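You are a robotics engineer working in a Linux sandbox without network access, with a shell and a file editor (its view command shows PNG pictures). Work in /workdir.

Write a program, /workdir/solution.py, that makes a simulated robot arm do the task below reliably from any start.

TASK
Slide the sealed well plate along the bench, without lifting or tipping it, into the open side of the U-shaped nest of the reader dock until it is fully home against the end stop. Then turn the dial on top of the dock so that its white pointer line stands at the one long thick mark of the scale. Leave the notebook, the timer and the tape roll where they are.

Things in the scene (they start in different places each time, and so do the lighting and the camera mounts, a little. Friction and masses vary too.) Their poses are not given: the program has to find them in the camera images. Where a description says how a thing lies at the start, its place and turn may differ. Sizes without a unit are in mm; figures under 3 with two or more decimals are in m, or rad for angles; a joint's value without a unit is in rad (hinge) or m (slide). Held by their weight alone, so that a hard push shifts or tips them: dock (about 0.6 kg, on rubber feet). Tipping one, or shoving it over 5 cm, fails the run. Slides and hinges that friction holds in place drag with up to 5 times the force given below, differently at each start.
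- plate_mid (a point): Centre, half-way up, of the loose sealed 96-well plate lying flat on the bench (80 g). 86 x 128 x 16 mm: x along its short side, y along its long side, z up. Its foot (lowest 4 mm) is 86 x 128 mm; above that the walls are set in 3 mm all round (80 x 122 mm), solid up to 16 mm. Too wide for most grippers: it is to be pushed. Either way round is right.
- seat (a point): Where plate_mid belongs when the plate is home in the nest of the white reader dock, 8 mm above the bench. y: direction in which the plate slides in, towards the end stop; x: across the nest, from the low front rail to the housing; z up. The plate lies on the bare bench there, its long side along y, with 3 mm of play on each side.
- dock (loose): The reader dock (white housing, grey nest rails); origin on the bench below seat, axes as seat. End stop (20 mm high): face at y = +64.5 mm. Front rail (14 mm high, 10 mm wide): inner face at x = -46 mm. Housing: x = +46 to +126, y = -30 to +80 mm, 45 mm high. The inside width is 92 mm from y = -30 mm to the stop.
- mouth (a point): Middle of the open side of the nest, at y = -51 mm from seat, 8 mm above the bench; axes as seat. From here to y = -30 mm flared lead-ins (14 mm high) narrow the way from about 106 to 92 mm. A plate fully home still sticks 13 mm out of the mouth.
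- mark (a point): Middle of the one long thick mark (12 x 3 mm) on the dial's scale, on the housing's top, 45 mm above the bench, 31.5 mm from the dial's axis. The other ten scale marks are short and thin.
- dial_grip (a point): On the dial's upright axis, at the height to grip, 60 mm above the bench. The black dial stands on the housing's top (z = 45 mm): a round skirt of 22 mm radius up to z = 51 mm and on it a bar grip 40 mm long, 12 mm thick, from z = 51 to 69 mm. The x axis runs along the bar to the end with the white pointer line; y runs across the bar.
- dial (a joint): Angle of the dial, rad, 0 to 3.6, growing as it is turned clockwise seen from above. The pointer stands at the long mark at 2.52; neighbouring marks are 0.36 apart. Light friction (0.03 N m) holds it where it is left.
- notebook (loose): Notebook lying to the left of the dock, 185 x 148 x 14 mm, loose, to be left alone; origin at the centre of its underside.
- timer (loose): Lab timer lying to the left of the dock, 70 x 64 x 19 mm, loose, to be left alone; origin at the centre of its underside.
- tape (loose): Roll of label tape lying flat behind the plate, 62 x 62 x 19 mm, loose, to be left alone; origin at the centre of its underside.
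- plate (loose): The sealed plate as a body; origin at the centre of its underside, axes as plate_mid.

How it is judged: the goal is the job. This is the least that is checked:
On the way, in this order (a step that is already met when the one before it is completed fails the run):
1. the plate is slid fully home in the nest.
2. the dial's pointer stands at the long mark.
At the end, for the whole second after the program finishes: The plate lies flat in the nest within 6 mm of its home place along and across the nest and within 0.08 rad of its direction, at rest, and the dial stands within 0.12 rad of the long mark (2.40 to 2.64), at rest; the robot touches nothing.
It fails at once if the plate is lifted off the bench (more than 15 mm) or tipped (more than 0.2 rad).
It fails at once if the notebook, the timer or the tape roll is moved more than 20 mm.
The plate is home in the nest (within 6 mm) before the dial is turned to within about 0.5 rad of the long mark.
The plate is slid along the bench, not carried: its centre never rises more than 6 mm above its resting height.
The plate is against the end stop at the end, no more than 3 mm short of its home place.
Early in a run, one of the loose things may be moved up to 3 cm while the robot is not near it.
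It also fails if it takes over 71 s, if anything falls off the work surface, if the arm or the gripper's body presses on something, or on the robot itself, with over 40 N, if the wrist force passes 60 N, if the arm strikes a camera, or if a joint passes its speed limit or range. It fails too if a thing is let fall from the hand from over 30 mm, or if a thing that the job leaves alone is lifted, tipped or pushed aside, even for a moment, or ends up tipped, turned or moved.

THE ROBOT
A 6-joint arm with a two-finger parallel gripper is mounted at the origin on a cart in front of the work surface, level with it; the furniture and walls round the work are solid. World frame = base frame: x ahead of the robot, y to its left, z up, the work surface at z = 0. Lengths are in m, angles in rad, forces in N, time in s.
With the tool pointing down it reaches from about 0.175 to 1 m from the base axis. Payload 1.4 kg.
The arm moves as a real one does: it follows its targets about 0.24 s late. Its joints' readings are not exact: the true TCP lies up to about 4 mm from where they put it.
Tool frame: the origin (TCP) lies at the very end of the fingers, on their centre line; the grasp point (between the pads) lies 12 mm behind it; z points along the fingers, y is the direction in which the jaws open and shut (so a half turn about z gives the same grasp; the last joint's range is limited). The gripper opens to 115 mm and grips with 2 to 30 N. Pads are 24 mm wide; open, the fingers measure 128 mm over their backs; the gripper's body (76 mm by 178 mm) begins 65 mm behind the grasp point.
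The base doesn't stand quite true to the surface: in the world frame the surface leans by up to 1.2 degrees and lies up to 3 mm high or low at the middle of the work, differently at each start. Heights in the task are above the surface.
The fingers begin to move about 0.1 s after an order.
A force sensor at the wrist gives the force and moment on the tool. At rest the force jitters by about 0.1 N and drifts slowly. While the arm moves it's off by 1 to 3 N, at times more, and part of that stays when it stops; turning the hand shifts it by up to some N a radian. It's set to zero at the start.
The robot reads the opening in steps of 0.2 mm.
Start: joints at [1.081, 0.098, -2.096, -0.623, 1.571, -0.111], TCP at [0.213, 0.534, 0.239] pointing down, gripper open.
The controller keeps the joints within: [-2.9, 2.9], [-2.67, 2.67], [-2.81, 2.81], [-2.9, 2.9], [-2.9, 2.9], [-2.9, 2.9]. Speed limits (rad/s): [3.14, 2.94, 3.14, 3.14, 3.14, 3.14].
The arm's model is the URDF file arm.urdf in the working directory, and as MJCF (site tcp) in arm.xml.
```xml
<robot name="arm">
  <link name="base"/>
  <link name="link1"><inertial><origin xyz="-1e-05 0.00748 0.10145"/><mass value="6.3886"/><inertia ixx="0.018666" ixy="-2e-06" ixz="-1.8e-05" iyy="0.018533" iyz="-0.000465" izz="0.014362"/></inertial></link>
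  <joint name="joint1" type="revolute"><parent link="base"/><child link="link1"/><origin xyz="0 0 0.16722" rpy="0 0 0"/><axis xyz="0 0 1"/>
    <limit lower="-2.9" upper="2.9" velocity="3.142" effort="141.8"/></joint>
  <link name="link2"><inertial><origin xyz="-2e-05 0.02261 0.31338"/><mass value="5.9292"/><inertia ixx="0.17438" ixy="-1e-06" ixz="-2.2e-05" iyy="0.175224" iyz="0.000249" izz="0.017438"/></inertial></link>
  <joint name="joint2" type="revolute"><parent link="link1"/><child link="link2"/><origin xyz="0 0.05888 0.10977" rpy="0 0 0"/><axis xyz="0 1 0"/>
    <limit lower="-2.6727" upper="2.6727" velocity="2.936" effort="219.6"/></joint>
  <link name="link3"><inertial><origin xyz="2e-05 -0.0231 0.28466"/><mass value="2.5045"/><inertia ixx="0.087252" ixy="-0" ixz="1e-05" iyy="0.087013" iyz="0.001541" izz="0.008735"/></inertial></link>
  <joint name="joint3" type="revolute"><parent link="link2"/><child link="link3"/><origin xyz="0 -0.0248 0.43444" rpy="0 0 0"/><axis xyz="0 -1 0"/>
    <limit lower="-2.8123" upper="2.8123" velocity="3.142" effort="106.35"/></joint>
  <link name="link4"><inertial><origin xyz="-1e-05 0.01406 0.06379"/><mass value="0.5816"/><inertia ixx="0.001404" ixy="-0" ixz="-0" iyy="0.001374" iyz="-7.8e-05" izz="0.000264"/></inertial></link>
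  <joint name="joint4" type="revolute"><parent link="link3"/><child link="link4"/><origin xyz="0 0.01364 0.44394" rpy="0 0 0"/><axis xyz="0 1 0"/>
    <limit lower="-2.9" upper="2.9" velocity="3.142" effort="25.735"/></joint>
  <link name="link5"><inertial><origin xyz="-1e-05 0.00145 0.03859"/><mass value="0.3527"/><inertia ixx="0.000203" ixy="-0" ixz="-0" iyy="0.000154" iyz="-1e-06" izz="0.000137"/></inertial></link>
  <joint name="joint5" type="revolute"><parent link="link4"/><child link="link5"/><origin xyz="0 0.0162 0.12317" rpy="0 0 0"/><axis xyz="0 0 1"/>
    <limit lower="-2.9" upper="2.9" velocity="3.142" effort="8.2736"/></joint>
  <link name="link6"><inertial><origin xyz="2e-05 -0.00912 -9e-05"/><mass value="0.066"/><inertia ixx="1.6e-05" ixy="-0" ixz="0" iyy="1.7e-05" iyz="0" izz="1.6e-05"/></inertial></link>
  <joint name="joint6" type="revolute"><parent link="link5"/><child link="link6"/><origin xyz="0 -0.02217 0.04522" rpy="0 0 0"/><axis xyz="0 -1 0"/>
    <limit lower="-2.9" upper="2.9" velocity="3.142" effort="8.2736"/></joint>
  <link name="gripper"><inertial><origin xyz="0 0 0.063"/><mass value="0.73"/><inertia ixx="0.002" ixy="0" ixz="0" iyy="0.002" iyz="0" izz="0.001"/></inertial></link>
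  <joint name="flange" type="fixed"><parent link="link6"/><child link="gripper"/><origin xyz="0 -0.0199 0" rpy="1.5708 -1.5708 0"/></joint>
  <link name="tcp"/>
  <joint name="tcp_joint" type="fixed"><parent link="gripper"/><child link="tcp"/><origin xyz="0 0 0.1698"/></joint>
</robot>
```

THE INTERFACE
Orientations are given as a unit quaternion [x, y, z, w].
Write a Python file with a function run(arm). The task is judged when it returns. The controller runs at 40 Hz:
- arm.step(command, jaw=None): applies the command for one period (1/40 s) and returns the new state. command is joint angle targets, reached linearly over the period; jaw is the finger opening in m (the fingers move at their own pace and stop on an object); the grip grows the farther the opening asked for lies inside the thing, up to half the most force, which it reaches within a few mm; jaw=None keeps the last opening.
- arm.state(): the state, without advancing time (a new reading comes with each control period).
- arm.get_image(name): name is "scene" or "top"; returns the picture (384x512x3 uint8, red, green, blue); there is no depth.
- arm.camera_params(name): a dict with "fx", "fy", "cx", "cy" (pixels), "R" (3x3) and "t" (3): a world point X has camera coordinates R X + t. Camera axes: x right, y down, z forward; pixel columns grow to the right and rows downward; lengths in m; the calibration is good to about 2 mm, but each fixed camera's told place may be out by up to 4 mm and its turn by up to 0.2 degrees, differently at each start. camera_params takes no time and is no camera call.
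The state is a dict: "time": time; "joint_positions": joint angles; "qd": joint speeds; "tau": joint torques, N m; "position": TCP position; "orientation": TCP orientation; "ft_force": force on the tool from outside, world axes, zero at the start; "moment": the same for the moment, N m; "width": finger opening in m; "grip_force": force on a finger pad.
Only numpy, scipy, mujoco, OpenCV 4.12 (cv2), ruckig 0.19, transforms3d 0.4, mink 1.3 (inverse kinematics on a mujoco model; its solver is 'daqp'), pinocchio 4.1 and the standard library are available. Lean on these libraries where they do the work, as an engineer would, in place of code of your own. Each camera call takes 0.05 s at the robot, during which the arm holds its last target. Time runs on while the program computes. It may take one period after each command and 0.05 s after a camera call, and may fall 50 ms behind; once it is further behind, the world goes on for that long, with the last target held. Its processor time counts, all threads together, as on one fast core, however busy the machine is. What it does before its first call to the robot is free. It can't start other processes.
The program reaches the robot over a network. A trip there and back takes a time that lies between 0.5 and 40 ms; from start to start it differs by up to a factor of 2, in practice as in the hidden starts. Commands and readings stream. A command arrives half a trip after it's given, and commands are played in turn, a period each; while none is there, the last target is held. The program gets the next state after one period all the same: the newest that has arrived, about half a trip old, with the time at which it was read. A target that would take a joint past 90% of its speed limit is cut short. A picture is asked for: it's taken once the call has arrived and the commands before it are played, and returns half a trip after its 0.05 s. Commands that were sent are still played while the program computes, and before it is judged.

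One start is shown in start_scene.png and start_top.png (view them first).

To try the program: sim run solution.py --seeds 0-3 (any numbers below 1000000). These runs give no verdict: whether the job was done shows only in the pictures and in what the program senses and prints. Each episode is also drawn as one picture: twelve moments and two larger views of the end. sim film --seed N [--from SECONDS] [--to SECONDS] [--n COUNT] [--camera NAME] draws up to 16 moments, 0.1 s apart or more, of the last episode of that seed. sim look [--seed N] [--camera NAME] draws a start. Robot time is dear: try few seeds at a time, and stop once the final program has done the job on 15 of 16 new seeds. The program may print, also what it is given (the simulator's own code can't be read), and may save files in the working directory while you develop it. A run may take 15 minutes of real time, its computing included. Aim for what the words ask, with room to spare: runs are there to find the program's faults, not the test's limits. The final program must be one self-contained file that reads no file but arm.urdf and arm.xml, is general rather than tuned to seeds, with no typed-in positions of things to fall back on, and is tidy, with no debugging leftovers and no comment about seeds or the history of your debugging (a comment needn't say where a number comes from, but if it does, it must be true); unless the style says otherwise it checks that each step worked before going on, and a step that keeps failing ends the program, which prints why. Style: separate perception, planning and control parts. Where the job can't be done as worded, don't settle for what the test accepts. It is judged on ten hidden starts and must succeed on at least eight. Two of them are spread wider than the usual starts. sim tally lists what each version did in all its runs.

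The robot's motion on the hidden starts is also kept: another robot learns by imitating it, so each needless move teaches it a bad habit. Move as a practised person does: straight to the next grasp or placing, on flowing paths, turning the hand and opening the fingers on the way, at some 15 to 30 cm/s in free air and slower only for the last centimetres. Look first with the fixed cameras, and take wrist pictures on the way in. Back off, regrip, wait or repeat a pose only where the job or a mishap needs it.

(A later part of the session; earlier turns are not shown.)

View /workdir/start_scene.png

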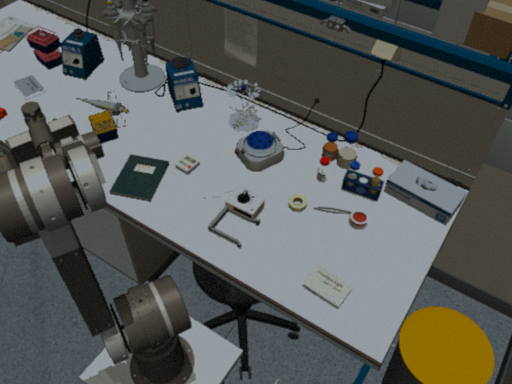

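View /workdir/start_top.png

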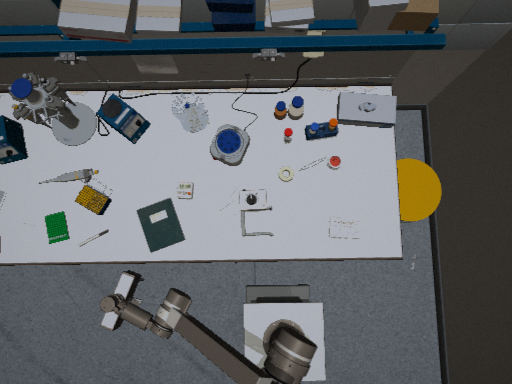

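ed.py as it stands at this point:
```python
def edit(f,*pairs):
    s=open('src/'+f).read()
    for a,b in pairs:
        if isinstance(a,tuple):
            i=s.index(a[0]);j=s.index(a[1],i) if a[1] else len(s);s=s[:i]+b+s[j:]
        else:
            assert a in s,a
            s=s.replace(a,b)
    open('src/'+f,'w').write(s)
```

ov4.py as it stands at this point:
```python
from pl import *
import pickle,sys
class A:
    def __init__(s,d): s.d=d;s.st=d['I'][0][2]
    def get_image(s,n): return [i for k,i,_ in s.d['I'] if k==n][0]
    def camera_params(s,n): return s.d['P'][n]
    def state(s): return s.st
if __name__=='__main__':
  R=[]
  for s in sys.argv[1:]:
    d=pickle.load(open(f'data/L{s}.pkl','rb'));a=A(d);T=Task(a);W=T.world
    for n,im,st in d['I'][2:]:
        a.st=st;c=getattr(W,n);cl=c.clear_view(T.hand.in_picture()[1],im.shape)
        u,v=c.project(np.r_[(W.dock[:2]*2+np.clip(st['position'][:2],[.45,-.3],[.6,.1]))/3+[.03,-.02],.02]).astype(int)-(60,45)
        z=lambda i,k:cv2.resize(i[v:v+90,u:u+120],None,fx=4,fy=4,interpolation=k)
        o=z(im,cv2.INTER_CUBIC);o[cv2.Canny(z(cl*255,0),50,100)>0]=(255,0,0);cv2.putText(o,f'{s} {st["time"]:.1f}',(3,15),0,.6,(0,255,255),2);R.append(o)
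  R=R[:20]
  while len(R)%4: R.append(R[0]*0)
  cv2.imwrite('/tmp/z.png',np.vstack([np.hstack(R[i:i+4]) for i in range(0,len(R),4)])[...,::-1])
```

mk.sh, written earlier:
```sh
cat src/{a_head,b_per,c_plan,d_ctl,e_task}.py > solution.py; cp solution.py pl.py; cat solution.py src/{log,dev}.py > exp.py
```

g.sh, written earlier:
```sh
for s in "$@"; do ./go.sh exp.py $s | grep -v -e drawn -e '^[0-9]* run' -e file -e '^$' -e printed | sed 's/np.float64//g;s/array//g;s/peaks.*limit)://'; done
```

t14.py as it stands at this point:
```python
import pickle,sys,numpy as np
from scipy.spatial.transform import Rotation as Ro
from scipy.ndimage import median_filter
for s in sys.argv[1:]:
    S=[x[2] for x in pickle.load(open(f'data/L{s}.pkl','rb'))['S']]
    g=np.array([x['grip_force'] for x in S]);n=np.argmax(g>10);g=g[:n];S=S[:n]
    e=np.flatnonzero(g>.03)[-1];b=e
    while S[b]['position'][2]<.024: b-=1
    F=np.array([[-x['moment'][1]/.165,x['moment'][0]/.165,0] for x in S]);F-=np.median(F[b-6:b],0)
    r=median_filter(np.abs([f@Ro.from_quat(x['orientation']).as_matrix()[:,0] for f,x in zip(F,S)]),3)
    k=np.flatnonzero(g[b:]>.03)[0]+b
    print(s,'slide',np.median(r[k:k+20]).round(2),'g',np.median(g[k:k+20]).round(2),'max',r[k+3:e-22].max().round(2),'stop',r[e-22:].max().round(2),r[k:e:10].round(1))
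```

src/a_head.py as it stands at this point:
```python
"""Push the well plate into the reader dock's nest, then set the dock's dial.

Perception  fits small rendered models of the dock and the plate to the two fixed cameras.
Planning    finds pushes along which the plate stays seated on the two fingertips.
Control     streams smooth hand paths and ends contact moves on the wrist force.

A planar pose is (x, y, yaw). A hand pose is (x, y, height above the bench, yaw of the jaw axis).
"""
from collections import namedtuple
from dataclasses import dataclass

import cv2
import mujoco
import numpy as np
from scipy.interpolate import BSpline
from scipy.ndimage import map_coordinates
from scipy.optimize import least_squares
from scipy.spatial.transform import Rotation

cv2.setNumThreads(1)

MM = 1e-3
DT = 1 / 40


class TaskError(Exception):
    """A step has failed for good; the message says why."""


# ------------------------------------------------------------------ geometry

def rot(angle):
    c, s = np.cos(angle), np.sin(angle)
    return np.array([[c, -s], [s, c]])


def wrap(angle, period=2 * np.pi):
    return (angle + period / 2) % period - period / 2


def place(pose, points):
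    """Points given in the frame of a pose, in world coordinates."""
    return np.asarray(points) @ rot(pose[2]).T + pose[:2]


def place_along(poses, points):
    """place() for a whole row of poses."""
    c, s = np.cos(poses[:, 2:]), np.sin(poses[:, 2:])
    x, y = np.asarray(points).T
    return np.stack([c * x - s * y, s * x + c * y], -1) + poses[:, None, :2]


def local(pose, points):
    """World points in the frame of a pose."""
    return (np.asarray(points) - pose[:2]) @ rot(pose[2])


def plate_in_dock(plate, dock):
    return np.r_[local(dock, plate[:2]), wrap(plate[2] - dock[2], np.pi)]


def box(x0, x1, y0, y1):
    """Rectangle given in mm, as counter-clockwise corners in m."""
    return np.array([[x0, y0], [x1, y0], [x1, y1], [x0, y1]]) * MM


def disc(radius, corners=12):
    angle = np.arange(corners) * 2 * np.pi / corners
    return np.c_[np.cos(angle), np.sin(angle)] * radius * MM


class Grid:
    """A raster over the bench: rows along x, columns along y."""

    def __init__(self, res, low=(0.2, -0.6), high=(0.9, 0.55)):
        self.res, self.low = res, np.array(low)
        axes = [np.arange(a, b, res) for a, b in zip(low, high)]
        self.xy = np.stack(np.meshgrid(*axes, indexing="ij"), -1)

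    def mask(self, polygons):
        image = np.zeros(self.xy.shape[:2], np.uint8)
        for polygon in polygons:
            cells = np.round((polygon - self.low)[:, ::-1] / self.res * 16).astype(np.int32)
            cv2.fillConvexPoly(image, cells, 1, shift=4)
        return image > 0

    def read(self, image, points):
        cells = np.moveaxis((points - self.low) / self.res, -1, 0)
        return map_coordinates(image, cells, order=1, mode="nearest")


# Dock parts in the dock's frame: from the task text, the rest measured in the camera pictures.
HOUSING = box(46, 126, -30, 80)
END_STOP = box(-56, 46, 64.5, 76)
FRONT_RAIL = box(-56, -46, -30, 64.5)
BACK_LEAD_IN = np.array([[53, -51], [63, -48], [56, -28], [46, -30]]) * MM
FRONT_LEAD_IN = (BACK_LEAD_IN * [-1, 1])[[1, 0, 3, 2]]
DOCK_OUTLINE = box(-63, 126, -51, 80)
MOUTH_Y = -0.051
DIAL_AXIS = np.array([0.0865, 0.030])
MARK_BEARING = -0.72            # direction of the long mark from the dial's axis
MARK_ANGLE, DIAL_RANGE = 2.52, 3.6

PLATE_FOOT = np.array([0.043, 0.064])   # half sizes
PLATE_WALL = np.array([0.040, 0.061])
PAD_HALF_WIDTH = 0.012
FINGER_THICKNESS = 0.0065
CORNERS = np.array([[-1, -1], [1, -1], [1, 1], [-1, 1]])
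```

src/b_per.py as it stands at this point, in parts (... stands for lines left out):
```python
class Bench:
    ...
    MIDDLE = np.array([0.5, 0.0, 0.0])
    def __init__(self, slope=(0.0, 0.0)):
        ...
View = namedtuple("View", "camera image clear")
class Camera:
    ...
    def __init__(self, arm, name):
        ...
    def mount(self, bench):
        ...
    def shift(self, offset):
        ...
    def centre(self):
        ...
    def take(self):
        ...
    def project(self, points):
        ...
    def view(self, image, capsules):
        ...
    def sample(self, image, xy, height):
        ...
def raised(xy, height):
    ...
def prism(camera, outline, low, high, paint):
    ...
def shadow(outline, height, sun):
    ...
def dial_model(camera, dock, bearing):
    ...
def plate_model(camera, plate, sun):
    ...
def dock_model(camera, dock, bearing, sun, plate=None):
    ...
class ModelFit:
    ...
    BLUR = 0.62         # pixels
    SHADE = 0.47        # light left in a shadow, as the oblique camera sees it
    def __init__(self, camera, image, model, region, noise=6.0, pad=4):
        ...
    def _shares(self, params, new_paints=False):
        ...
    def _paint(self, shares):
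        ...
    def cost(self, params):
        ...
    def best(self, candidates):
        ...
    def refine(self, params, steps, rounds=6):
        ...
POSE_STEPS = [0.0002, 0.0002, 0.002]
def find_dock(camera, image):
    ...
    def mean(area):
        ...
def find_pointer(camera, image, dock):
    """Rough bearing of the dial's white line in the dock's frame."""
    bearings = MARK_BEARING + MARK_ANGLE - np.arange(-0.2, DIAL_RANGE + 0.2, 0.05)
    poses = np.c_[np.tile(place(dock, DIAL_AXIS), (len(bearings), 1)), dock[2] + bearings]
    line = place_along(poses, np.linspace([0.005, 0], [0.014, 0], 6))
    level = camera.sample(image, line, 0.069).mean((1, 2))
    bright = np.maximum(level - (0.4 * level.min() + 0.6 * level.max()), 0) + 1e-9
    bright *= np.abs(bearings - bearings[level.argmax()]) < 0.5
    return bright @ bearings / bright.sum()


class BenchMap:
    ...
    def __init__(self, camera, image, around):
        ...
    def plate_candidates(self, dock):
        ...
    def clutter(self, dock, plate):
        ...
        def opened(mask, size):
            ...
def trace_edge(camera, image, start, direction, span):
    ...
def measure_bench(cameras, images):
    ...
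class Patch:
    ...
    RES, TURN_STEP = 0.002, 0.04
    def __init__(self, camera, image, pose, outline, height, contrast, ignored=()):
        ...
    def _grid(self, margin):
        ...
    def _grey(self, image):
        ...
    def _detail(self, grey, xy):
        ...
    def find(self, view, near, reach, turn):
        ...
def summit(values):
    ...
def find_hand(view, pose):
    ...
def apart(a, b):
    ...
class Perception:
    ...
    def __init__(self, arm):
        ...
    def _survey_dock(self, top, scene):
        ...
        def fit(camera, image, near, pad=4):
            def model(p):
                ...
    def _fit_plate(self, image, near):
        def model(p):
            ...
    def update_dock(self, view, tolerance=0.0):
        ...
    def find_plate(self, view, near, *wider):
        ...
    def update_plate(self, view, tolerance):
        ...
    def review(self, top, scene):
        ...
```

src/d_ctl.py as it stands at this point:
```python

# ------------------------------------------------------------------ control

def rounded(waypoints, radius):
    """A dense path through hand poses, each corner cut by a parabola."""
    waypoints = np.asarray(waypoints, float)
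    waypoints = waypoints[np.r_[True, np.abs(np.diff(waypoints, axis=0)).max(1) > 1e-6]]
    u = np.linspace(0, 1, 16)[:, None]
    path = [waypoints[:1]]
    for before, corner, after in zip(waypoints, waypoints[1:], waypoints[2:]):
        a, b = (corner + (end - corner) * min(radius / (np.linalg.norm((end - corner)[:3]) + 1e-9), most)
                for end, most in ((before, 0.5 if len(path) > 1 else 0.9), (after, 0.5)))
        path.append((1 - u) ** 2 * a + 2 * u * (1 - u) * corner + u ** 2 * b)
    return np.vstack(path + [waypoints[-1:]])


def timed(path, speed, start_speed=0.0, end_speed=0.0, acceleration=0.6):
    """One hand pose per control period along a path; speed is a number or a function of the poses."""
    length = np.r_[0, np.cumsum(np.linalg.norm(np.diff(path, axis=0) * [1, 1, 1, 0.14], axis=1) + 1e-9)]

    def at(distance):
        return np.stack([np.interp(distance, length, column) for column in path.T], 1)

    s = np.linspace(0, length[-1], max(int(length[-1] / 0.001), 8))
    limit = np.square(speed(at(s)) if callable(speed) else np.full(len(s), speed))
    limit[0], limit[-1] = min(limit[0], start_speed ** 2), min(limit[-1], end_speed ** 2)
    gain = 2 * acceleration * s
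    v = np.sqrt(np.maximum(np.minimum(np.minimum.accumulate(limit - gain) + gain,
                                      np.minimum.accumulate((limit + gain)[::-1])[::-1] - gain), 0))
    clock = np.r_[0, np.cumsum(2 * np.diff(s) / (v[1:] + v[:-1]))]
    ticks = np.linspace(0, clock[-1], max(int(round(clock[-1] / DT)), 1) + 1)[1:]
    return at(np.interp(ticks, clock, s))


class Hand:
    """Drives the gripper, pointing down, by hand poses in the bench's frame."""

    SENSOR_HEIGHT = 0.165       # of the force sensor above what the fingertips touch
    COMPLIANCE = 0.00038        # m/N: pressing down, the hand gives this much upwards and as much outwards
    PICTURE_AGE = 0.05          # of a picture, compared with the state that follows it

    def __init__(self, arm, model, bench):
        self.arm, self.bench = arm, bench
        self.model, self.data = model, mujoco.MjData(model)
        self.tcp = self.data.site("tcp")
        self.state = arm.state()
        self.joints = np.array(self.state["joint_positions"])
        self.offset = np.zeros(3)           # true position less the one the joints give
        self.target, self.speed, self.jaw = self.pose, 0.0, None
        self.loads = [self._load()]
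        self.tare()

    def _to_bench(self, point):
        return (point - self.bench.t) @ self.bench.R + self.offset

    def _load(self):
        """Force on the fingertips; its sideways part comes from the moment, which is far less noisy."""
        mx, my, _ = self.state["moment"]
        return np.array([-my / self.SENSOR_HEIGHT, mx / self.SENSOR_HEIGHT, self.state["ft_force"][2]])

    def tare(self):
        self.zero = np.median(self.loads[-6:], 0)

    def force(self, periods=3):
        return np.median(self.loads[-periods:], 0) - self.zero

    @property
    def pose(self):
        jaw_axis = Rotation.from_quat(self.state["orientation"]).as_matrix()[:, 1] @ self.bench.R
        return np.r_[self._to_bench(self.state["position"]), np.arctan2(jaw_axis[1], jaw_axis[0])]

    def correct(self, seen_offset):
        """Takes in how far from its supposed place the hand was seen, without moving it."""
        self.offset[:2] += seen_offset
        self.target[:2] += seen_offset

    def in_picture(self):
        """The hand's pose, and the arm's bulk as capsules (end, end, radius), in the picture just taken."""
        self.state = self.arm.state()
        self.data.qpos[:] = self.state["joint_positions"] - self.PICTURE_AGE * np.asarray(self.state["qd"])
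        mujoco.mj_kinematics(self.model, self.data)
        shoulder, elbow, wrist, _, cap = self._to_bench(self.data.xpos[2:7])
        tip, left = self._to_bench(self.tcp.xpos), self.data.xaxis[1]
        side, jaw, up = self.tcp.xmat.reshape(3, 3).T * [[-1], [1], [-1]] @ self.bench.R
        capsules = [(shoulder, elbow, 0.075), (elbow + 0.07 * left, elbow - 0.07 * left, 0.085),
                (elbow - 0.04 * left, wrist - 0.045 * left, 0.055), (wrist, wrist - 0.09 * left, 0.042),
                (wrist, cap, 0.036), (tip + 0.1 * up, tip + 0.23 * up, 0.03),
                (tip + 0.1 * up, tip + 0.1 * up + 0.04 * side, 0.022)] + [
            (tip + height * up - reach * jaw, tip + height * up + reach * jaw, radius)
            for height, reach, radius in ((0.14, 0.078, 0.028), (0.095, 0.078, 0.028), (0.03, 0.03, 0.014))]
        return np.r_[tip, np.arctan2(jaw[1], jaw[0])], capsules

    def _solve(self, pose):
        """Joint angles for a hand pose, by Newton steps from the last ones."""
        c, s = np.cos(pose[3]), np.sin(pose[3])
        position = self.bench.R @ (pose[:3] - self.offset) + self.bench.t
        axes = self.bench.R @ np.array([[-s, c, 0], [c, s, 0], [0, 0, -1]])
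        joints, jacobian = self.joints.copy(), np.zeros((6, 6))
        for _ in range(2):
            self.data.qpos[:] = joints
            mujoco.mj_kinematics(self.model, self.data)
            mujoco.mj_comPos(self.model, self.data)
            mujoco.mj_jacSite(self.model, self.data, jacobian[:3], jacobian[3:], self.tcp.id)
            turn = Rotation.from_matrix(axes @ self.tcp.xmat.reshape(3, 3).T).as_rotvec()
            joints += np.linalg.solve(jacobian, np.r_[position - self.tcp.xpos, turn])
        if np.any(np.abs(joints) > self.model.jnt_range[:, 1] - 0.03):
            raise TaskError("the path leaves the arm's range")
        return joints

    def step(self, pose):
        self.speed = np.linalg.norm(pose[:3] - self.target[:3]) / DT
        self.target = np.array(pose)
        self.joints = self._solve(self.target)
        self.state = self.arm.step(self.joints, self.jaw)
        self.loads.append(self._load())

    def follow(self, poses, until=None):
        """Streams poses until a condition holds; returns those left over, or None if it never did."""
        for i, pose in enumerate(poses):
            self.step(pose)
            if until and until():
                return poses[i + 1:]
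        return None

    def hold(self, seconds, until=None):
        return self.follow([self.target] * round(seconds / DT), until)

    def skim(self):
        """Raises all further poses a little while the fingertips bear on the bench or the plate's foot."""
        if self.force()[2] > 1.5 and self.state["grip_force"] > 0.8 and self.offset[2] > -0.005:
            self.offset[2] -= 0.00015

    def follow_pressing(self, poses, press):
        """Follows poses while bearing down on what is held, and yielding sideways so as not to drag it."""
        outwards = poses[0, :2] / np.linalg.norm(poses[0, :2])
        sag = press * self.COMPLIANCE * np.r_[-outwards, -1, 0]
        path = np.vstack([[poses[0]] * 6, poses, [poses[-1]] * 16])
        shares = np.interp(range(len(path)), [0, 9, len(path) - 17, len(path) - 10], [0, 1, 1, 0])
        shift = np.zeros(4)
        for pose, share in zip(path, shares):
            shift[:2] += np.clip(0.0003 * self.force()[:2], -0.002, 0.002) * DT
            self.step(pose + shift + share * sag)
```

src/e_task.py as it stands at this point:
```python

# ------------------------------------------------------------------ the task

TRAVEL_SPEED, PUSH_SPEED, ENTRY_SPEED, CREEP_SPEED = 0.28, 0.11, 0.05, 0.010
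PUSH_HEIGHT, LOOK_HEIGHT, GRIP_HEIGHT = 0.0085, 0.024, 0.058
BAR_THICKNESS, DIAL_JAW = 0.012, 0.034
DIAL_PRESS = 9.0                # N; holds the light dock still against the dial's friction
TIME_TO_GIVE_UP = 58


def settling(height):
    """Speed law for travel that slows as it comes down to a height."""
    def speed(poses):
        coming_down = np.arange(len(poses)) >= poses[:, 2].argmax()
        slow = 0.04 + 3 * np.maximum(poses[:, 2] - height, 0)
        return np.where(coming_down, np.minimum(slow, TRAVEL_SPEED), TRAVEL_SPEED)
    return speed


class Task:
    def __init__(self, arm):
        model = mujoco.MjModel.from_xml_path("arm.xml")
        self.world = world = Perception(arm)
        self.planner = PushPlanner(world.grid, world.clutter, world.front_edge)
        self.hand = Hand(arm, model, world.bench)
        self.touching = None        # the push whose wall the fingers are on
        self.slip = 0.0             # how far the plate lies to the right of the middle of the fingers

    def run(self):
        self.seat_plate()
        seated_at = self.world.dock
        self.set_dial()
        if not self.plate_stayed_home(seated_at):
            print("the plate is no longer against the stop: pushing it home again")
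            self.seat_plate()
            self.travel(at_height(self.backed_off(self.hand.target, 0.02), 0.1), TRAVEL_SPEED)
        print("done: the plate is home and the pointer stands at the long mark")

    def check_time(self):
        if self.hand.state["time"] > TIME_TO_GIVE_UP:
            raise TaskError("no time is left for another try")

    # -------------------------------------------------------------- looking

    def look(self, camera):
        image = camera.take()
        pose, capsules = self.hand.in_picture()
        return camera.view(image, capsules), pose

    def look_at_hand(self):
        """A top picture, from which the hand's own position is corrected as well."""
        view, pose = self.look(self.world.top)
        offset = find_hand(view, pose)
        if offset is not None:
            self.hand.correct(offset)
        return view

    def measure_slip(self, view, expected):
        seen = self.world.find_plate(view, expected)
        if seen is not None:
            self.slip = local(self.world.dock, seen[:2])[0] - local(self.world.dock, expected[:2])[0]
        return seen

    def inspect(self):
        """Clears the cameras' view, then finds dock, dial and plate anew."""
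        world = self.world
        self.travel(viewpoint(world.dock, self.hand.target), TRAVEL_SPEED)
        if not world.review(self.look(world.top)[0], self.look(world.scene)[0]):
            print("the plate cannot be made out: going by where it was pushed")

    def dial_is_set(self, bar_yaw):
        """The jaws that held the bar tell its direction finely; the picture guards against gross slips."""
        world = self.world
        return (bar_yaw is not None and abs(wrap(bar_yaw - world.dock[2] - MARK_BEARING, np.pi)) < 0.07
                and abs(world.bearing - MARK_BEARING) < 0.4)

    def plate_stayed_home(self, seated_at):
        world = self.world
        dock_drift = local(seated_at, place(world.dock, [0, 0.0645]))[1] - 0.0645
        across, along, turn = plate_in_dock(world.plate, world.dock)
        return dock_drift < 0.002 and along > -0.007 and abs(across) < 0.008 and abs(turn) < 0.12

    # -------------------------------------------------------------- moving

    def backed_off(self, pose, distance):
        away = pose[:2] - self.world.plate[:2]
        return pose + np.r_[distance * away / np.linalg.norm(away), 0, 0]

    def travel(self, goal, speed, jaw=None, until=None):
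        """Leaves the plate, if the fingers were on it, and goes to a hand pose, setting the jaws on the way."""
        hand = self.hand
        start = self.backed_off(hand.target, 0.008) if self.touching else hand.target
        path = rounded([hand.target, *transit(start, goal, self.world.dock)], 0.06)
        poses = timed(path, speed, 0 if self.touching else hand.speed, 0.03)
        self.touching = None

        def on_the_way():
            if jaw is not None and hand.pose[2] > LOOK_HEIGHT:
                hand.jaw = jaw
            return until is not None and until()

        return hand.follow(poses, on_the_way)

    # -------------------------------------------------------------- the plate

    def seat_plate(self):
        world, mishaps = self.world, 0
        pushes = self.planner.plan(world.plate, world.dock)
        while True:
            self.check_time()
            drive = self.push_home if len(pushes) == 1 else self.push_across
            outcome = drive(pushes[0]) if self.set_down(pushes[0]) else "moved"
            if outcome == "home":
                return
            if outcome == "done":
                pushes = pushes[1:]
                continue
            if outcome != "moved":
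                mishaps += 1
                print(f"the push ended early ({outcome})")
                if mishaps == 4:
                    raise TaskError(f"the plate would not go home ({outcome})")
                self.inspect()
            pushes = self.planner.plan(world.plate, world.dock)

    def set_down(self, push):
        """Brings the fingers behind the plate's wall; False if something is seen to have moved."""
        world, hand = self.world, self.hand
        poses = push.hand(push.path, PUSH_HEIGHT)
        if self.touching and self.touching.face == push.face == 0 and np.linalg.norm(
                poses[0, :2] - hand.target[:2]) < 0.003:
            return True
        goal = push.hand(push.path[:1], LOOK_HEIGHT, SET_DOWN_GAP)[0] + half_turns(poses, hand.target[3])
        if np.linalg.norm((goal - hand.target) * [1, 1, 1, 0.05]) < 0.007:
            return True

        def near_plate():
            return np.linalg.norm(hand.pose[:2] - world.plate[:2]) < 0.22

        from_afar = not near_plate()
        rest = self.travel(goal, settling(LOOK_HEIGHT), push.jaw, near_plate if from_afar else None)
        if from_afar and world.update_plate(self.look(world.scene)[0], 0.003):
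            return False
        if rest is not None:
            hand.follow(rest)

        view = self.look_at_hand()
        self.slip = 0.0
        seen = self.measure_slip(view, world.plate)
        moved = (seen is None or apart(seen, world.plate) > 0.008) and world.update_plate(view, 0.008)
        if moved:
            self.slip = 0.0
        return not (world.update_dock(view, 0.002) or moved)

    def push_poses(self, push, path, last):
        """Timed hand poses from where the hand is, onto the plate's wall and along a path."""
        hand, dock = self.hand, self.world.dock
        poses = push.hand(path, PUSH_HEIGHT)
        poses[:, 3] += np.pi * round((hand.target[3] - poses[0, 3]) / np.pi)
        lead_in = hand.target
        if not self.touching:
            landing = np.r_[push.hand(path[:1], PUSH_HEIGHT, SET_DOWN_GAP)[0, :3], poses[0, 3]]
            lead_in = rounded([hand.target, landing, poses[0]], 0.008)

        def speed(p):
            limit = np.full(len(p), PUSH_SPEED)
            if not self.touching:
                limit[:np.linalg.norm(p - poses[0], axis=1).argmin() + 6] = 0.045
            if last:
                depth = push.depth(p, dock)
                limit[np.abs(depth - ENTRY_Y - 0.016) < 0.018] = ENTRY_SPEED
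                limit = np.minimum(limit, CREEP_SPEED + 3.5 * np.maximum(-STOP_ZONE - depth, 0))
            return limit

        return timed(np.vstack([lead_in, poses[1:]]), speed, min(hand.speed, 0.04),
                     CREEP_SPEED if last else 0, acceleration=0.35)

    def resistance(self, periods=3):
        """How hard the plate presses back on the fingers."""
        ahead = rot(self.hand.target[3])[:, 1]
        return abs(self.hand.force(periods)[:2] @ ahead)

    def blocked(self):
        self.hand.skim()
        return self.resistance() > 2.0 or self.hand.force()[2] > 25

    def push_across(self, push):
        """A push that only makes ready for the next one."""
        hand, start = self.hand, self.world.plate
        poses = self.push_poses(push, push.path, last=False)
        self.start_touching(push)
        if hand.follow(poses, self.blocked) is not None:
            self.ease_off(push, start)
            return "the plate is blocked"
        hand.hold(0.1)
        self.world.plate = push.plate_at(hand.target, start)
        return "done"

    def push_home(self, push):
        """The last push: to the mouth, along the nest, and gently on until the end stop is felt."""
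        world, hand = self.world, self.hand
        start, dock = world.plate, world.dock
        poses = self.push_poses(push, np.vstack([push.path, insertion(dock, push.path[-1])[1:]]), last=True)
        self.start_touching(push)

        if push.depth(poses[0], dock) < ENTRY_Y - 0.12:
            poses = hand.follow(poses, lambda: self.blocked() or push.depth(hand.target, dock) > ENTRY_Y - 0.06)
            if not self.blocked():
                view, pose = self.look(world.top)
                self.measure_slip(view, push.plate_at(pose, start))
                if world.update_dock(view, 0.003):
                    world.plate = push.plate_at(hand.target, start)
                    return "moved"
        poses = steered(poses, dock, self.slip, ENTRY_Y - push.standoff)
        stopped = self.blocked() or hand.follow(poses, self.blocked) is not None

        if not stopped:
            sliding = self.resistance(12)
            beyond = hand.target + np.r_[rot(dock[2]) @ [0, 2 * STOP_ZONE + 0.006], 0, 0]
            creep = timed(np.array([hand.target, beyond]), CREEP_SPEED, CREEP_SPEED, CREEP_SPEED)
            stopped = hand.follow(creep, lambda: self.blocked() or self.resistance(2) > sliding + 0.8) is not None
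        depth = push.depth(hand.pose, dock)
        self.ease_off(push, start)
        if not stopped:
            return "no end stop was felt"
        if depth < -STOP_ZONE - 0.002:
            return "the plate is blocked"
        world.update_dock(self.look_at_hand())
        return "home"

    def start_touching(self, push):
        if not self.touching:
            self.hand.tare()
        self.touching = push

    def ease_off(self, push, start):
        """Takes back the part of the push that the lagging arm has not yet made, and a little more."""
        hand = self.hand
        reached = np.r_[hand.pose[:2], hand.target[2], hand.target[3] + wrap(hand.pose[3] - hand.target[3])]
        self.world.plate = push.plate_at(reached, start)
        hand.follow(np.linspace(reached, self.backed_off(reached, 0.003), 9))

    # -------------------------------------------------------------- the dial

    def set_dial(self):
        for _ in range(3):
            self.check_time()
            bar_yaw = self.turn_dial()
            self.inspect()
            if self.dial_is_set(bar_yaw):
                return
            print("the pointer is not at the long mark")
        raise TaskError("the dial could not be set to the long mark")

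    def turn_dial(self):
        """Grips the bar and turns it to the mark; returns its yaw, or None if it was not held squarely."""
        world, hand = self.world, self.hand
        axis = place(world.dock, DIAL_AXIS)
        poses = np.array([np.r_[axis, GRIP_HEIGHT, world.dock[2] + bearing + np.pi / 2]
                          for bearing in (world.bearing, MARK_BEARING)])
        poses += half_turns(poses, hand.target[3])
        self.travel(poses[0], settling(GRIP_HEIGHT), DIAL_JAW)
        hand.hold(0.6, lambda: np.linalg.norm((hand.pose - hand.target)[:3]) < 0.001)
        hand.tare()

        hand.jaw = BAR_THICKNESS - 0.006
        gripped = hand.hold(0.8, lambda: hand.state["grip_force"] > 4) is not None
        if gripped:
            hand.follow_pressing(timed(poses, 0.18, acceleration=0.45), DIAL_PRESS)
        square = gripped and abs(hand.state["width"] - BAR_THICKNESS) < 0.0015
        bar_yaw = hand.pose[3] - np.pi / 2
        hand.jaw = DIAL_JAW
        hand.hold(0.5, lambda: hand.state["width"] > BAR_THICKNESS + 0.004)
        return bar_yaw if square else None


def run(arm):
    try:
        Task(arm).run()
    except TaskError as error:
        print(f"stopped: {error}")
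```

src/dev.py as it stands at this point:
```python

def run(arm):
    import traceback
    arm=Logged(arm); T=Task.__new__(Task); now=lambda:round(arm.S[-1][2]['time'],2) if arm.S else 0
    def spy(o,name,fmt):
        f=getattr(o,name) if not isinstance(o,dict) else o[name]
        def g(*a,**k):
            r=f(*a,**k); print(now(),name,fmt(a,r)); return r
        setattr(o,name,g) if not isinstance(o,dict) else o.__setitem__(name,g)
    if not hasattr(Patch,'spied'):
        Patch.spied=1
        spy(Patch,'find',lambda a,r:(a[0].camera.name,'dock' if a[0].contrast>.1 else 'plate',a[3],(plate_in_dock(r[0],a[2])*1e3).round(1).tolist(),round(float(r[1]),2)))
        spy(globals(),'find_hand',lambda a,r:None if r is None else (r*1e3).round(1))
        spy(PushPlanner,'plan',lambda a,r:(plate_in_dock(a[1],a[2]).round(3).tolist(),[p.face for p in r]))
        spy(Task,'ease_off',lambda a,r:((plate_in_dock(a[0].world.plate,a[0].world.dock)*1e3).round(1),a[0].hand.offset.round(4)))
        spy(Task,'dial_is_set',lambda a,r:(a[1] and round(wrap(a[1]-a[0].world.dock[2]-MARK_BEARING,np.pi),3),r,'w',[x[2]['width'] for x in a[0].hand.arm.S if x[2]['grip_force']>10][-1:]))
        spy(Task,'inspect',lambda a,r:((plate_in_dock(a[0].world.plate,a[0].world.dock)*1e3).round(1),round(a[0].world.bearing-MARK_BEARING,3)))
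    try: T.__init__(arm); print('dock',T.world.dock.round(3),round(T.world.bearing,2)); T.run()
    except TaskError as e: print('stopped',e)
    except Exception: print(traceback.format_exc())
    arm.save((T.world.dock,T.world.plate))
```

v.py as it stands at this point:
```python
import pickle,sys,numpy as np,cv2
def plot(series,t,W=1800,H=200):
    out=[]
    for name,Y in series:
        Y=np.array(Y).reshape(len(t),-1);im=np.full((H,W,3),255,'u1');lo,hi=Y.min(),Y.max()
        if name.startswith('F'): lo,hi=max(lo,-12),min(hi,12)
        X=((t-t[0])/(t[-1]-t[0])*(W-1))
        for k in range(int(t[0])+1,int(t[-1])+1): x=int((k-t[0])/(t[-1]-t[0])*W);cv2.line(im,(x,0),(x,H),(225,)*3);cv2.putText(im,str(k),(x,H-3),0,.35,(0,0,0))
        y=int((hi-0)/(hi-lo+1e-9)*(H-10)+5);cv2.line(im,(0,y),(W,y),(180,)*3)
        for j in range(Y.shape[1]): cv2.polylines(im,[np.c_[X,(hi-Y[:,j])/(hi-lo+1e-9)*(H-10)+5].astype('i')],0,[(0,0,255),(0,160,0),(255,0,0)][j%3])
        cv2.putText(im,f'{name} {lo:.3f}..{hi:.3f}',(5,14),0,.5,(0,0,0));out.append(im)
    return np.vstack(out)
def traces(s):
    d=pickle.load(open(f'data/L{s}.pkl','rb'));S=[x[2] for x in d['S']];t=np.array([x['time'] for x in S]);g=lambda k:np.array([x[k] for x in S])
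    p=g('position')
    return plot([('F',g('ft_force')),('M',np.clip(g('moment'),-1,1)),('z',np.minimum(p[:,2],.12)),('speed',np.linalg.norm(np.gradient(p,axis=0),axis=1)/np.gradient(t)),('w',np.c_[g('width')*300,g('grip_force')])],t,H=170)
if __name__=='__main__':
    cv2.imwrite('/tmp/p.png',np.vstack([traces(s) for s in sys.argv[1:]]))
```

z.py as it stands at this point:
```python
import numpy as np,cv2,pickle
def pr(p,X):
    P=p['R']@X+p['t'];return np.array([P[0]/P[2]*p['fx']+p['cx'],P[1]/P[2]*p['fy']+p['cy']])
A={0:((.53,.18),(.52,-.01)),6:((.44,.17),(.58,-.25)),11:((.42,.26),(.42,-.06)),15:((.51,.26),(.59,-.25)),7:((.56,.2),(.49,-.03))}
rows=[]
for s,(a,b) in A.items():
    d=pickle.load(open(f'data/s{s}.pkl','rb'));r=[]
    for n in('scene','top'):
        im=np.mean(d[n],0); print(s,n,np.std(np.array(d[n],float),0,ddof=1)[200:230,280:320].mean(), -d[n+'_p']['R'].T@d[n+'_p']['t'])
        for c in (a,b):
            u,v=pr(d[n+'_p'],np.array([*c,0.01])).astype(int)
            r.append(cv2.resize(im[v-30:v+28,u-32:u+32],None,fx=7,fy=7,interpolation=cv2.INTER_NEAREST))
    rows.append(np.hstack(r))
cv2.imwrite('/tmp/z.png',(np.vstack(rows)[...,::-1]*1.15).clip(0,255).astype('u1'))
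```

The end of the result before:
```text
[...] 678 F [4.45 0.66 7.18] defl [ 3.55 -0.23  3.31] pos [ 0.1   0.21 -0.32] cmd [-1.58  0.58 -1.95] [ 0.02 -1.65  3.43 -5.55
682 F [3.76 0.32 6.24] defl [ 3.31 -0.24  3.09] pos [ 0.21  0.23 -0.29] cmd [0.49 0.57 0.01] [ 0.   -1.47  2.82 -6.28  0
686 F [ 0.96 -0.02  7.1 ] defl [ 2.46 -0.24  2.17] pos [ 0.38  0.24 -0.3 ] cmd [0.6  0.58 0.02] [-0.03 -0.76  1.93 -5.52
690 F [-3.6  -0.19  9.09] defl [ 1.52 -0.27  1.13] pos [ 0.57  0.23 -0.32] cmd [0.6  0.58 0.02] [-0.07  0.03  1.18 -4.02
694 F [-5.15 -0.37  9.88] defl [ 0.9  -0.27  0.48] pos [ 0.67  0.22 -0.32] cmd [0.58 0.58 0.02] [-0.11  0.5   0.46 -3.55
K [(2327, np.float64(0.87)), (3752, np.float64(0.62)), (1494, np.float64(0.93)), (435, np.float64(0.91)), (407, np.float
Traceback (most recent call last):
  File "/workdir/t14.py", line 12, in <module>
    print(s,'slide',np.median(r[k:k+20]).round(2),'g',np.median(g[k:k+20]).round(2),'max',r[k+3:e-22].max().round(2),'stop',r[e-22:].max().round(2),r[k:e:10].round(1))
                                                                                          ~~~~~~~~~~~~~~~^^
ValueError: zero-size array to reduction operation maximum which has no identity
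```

```bash
cd /workdir; sed -i 's/g=g\[:n\];S=S\[:n\]/g=g[:n-30];S=S[:n-30]/' t14.py; python t14.py 0 1 2 3 6 9 10 11 15
```

```text
0 slide 0.23 g 0.08 max 0.55 stop 2.95 [0.1 0.2 0.2 0.2 0.2 0.2 0.1 0.2 0.4 0.5 0.5 0.2 0.2 0.2 0.2 0.3 2.8]
1 slide 0.28 g 0.14 max 0.38 stop 1.81 [0.  0.3 0.4 0.2 0.2 0.2 0.2 0.1 0.2 0.2 0.3 0.2 0.3 0.2 0.1 0.1 0.2 0.3
 0.2 0.2 0.1 0.1 0.2 0.3 0.2 0.2 1.7]
2 slide 0.36 g 0.21 max 0.43 stop 3.41 [0.2 0.4 0.3 0.3 0.3 0.2 0.1 0.2 0.1 0.1 0.2 0.1 0.3 0.3 0.4 0.3 0.3 0.3
 0.3 0.3 3. ]
3 slide 0.42 g 0.19 max 0.53 stop 2.12 [0.5 0.4 0.4 0.3 0.3 0.2 0.4 0.5 0.5 0.5 0.4 0.3 0.4 0.4 0.4 0.4 0.4 2. ]
6 slide 0.16 g 0.06 max 0.71 stop 1.57 [0.2 0.2 0.2 0.7 0.5 0.2 0.2 0.2 0.1 0.1 0.3 0.1 0.2 0.1 0.1 0.1 0.2 0.2
 0.2 0.2 0.1 0.1 0.2 0.2 1.2]
9 slide 0.33 g 0.12 max 1.04 stop 3.04 [0.5 0.3 0.4 0.5 0.5 0.5 0.5 0.6 0.6 0.8 0.9 0.8 0.8 0.6 0.6 0.6 2.7]
10 slide 0.1 g 0.11 max 1.3 stop 2.98 [0.1 0.1 0.1 0.2 0.1 0.1 0.1 0.1 0.2 0.1 0.  0.2 0.1 0.  0.  0.1 0.2 0.9
 1.3 1.3 1.3 1.2 1.2 1.2 2.9 2. ]
11 slide 0.37 g 0.14 max 0.4 stop 1.96 [0.3 0.4 0.3 0.2 0.2 0.2 0.3 0.2 0.2 0.1 0.3 0.3 0.3 0.2 0.2 0.2 0.2 0.3
 0.2 0.3 0.3 1.4]
15 slide 0.2 g 0.12 max 0.38 stop 1.74 [0.3 0.2 0.1 0.1 0.1 0.1 0.1 0.1 0.2 0.1 0.1 0.1 0.1 0.1 0.1 0.2 0.1 0.1
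 0.1 0.1 0.1 0.4 0.2 0.  0.1 0.1 0.1 0.1 0.7]
```

```bash
cd /workdir; python - <<'E'
from ed import edit
edit('a_head.py',("DIAL_AXIS = np.array([0.0865, 0.030])\n","DIAL_AXIS = np.array([0.0865, 0.030])\nBAR_MIDDLE = np.array([0.0865, 0.0315])     # where the jaws close on the bar without shifting the dock\n"),
("from the task text, the rest measured in the camera pictures.","from the task text, the rest measured."),
("MOUTH_Y = -0.051\n","MOUTH_Y, STOP_Y = -0.051, 0.0645\n"))
edit('b_per.py',("np.tile(place(dock, DIAL_AXIS), (len(bearings)","np.tile(place(dock, BAR_MIDDLE), (len(bearings)"))
edit('d_ctl.py',("np.r_[-outwards, -1, 0]","np.r_[-0.85 * outwards, -1, 0]"),("this much upwards and as much outwards","this much upwards, and nearly as much outwards"),
(("    def skim","    def follow_pressing"),'''    def skim(self):
        """Raises all further poses a little while the fingertips bear on the bench or the plate's foot."""
        bearing_down = self.force()[2] > 1.5 and self.state["grip_force"] > 0.8 and self.offset[2] > -0.005
        if bearing_down:
            self.offset[2] -= 0.00015
        return bearing_down

'''))
edit('e_task.py',("""        self.hand.skim()
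        return self.resistance() > 2.0 or""","""        limit = BLOCKED_FORCE + 0.4 * self.mishaps + (1.0 if self.hand.skim() else 0.0)
        return self.resistance(5) > limit or"""),
("DIAL_PRESS = 9.0 ","BLOCKED_FORCE = 1.25            # N; more than the plate's friction, less than it takes to slide the dock\nDIAL_PRESS = 9.0 "),
("        world, mishaps = self.world, 0\n","        world = self.world\n"),("mishaps += 1","self.mishaps += 1"),("if mishaps == 4","if self.mishaps == 4"),
("middle of the fingers\n","middle of the fingers\n        self.mishaps = 0\n"),
("sliding + 0.8","sliding + 0.6"),
("place(world.dock, [0, 0.0645]))[1] - 0.0645","place(world.dock, [0, STOP_Y]))[1] - STOP_Y"),
("axis = place(world.dock, DIAL_AXIS)","axis = place(world.dock, BAR_MIDDLE)"),
("""        world.update_dock(self.look_at_hand())
        return "home"
""","""
        before = hand.offset[:2].copy()
        world.update_dock(self.look_at_hand())
        if apart(world.dock, dock) > 0.008:
            return "the dock was shoved"
        # The touch tells the hand's place along the nest more finely than the picture does.
        along = rot(dock[2])[:, 1]
        surplus = depth + (hand.offset[:2] - before) @ along - (STOP_Y - PLATE_FOOT[1])
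        hand.correct(-np.clip(0.7 * surplus, -0.003, 0.003) * along)
        return "home"
"""))
edit('dev.py',("    try: T.__init__","        spy(Perception,'update_dock',lambda a,r:(place(a[0].dock,DIAL_AXIS)*1e3).round(1))\n    try: T.__init__"))
E
cat > sumup.py <<'E'
from ov4 import *
R=[]
for s in sys.argv[1:]:
    d=pickle.load(open(f'data/L{s}.pkl','rb'));a=A(d);T=Task(a);W=T.world;H=T.hand;pl0=W.plate;ps=[]
    for n,im,st in [x for x in d['I'][2:] if x[0]=='top']:
        a.st=st;a.get_image=lambda n:im;v,_=T.look(W.top);W.update_dock(v);ps.append(W.dock)
    raw=[[x for x in d['I'] if x[0]==n][-1][1] for n in('top','scene')];a.get_image=lambda n:raw[1];im=W.scene.take();c=W.scene
    m=lambda p:dock_model(c,p[:3],MARK_BEARING,W.sun,p[3:]);x=np.r_[ps[-1],ps[-1]];x=ModelFit(c,im,m,m(x)).refine(x,POSE_STEPS*2,10)
    S=[x[2] for x in d['S']];H.state=[x for x in S if x['grip_force']>10][-1]
    print(s,'T %.1f'%S[-1]['time'],'plate',(plate_in_dock(x[3:],x[:3])*1e3).round(1),'dial err %.3f'%wrap(H.pose[3]-np.pi/2-ps[-1][2]-MARK_BEARING,np.pi),'w',round(H.state['width']*1e3,1),'dock in turn',(plate_in_dock(ps[-1],ps[-2])*1e3).round(1),'dial drag',((local(ps[-2],place(ps[-1],DIAL_AXIS))-DIAL_AXIS)*1e3).round(1),'at stop',(plate_in_dock(ps[-2],ps[-3])*1e3).round(1))
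    r=[]
    for c,im in zip((W.top,W.scene),raw):
        u,v=c.project(np.r_[place(ps[-1],[.035,.005]),.02]).astype(int)-(36,32);r.append(cv2.resize(im[v:v+64,u:u+72],None,fx=4,fy=4,interpolation=cv2.INTER_CUBIC))
    R.append(np.hstack(r));cv2.putText(R[-1],s,(3,18),0,.7,(255,0,0),2)
while len(R)%3: R.append(R[0]*0)
cv2.imwrite('/tmp/z.png',np.vstack([np.hstack(R[i:i+3]) for i in range(0,len(R),3)])[...,::-1])
E
bash mk.sh; bash g.sh 15 4 7 14 17 | grep -v -e "'dock', 0.01" -e update_dock; python sumup.py 15 4 7 14 17
```

View /tmp/z.png

```text
seed 15: ran (27.56 s, 0.78 s of it while the program computed)
   {'wrist_N': 9.9, 'joint_speed': 0.44}
    dock [ 0.47   0.236 -0.189] 0.13
    0 plan ([0.209, -0.452, 0.097], [0])
    3.48 find ('scene', 'plate', 0.012, [-9.6, -11.3, -80.0], 0.0)
    3.48 find ('scene', 'plate', 0.04, [-9.9, -24.5, 3.6], 0.95)
    3.48 plan ([0.201, -0.478, 0.101], [0])
    5.24 find_hand [ 0.  -2.1]
    5.24 find ('top', 'plate', 0.012, [0.2, 0.4, -2.0], 0.47)
    5.24 find ('top', 'plate', 0.012, [0.2, 0.4, -2.0], 0.47)
    5.24 find ('top', 'plate', 0.04, [0.2, 0.4, -1.7], 0.47)
    9.64 find ('top', 'plate', 0.012, [2.6, 0.5, -7.7], 0.51)
    13.66 ease_off (([-3.5,  0.6, -0.1]), ([ 0.    , -0.0021,  0.    ]))
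    13.66 find_hand [-1.2  2.1]
    20.63 find ('scene', 'plate', 0.012, [2.5, -1.7, -20.1], 0.74)
    20.63 inspect (([ 0.7, -3.7, 13.1]), (0.127))
    20.63 dial_is_set ((0.039), np.True_, 'w', [0.01281])
    the plate is no longer against the stop: pushing it home again
    20.63 plan ([0.001, -0.004, 0.013], [0])
    21.48 find ('scene', 'plate', 0.012, [0.0, -0.1, -0.8], 0.75)
    23.12 find_hand [0.9 1.8]
    23.12 find ('top', 'plate', 0.012, [-1.0, 1.6, -14.7], 0.66)
    25.28 ease_off (([ 1.1,  2.5, 13.1]), ([-0.0006,  0.0005,  0.    ]))
    25.28 find_hand [-1.2  0. ]
    done: the plate is home and the pointer stands at the long mark
seed 4: ran (21.38 s, 0.84 s of it while the program computed)
   {'wrist_N': 10.8, 'joint_speed': 0.42}
    dock [ 0.479  0.143 -0.181] -0.19
    0 plan ([0.084, -0.209, 0.024], [1, 0])
    3.04 find ('scene', 'plate', 0.012, [-0.1, 0.0, -0.8], 0.99)
    4.41 find_hand [-5.1  0.6]
    4.41 find ('top', 'plate', 0.012, [9.1, 12.0, 3.5], 0.01)
    4.41 find ('top', 'plate', 0.012, [9.1, 12.0, 3.5], 0.01)
    4.41 find ('top', 'plate', 0.04, [11.8, 22.6, 73.6], 0.33)
    8.44 find_hand [-0.9  1.2]
    8.44 find ('top', 'plate', 0.012, [1.8, 0.3, -8.6], 0.71)
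    13.25 ease_off (([-3.2,  1.9,  0. ]), ([-0.006 ,  0.0018, -0.0048]))
    13.25 find_hand [ 1.5 -2.1]
    19.82 find ('scene', 'plate', 0.012, [2.8, 0.3, -7.6], 0.71)
    19.82 inspect (([-0.2,  1. ,  2.3]), (0.054))
    19.82 dial_is_set ((0.014), np.True_, 'w', [0.012078])
    done: the plate is home and the pointer stands at the long mark
seed 7: ran (21.75 s, 1.53 s of it while the program computed)
   {'wrist_N': 8.37, 'joint_speed': 0.44}
    dock [ 0.533  0.171 -0.115] -0.13
    0 plan ([-0.015, -0.206, 0.633], [-1, 0])
    3.23 find ('scene', 'plate', 0.012, [-0.1, -0.1, -0.3], 0.99)
    4.49 find_hand [-0.6 -0.6]
    4.49 find ('top', 'plate', 0.012, [-0.0, -0.2, 3.8], 0.83)
    4.49 find ('top', 'dock', 0.05, [21.7, 10.9, -1.6], 0.94)
    4.49 plan ([-0.037, -0.217, 0.635], [-1, 0])
    8.69 find_hand [ 0.9 -0.6]
    8.69 find ('top', 'plate', 0.012, [-1.9, -1.1, -18.7], 0.64)
    13.4 ease_off (([ 0.1,  0.9, -0. ]), ([ 0.0003, -0.0012,  0.    ]))
    13.4 find_hand [-0.3  0. ]
    20.19 find ('scene', 'plate', 0.012, [-1.5, 0.8, -20.4], 0.63)
    20.19 inspect (([ -1.1,   0.9, -10.9]), (0.042))
    20.19 dial_is_set ((0.013), np.True_, 'w', [0.011895])
    done: the plate is home and the pointer stands at the long mark
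seed 14: ran (4.14 s, 0.9 s of it while the program computed)
   {'wrist_N': 0.81, 'joint_speed': 0.26}
    dock [0.459 0.015 0.144] 0.1
    0 plan ([-0.079, -0.255, 0.016], [-1, 0])
    stopped the path leaves the arm's range
seed 17: ran (20.28 s, 1.24 s of it while the program computed)
   {'wrist_N': 8.3, 'joint_speed': 0.51}
    dock [ 0.555  0.044 -0.062] -0.16
    0 plan ([-0.069, -0.305, -0.076], [0])
    3.73 find ('scene', 'plate', 0.012, [-0.1, 0.0, 0.3], 0.99)
    5.33 find_hand [-3.6  0. ]
    5.33 find ('top', 'plate', 0.012, [-0.0, 0.3, 0.0], 0.96)
    5.33 find ('top', 'dock', 0.05, [14.1, 16.8, 2.6], 0.94)
    5.33 plan ([-0.084, -0.322, -0.078], [0])
    7.88 find ('top', 'plate', 0.012, [0.2, 0.1, -7.2], 0.88)
    11.88 ease_off (([-1.9,  0.1, -0.1]), ([-0.0036,  0.    ,  0.    ]))
    11.88 find_hand [-0.3  0.3]
    18.68 find ('scene', 'plate', 0.012, [1.0, 0.3, -10.3], 0.64)
    18.68 inspect (([-0.3, -1.5,  4. ]), (0.059))
    18.68 dial_is_set ((0.021), np.True_, 'w', [0.012078])
    done: the plate is home and the pointer stands at the long mark
15 T 26.2 plate [-0.4 -1.  48.1] dial err 0.030 w 12.8 dock in turn [-0.1  0.4 -1. ] dial drag [-0.   0.4] at stop [ 0.1 -0.5  4.5]
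4 T 19.8 plate [-1.7 -0.1 20. ] dial err 0.009 w 12.1 dock in turn [ 0.   0.5 -4.7] dial drag [0.2 0. ] at stop [-0.3  0.6 -4. ]
7 T 20.2 plate [-2.2  1.2 13.7] dial err 0.007 w 11.9 dock in turn [-0.1  0.1 -3.3] dial drag [ 0.  -0.1] at stop [-0.3  0.7 -5.2]
Traceback (most recent call last):
  File "/workdir/sumup.py", line 8, in <module>
    m=lambda p:dock_model(c,p[:3],MARK_BEARING,W.sun,p[3:]);x=np.r_[ps[-1],ps[-1]];x=ModelFit(c,im,m,m(x)).refine(x,POSE_STEPS*2,10)
                                                                    ~~^^^^
IndexError: list index out of range
```

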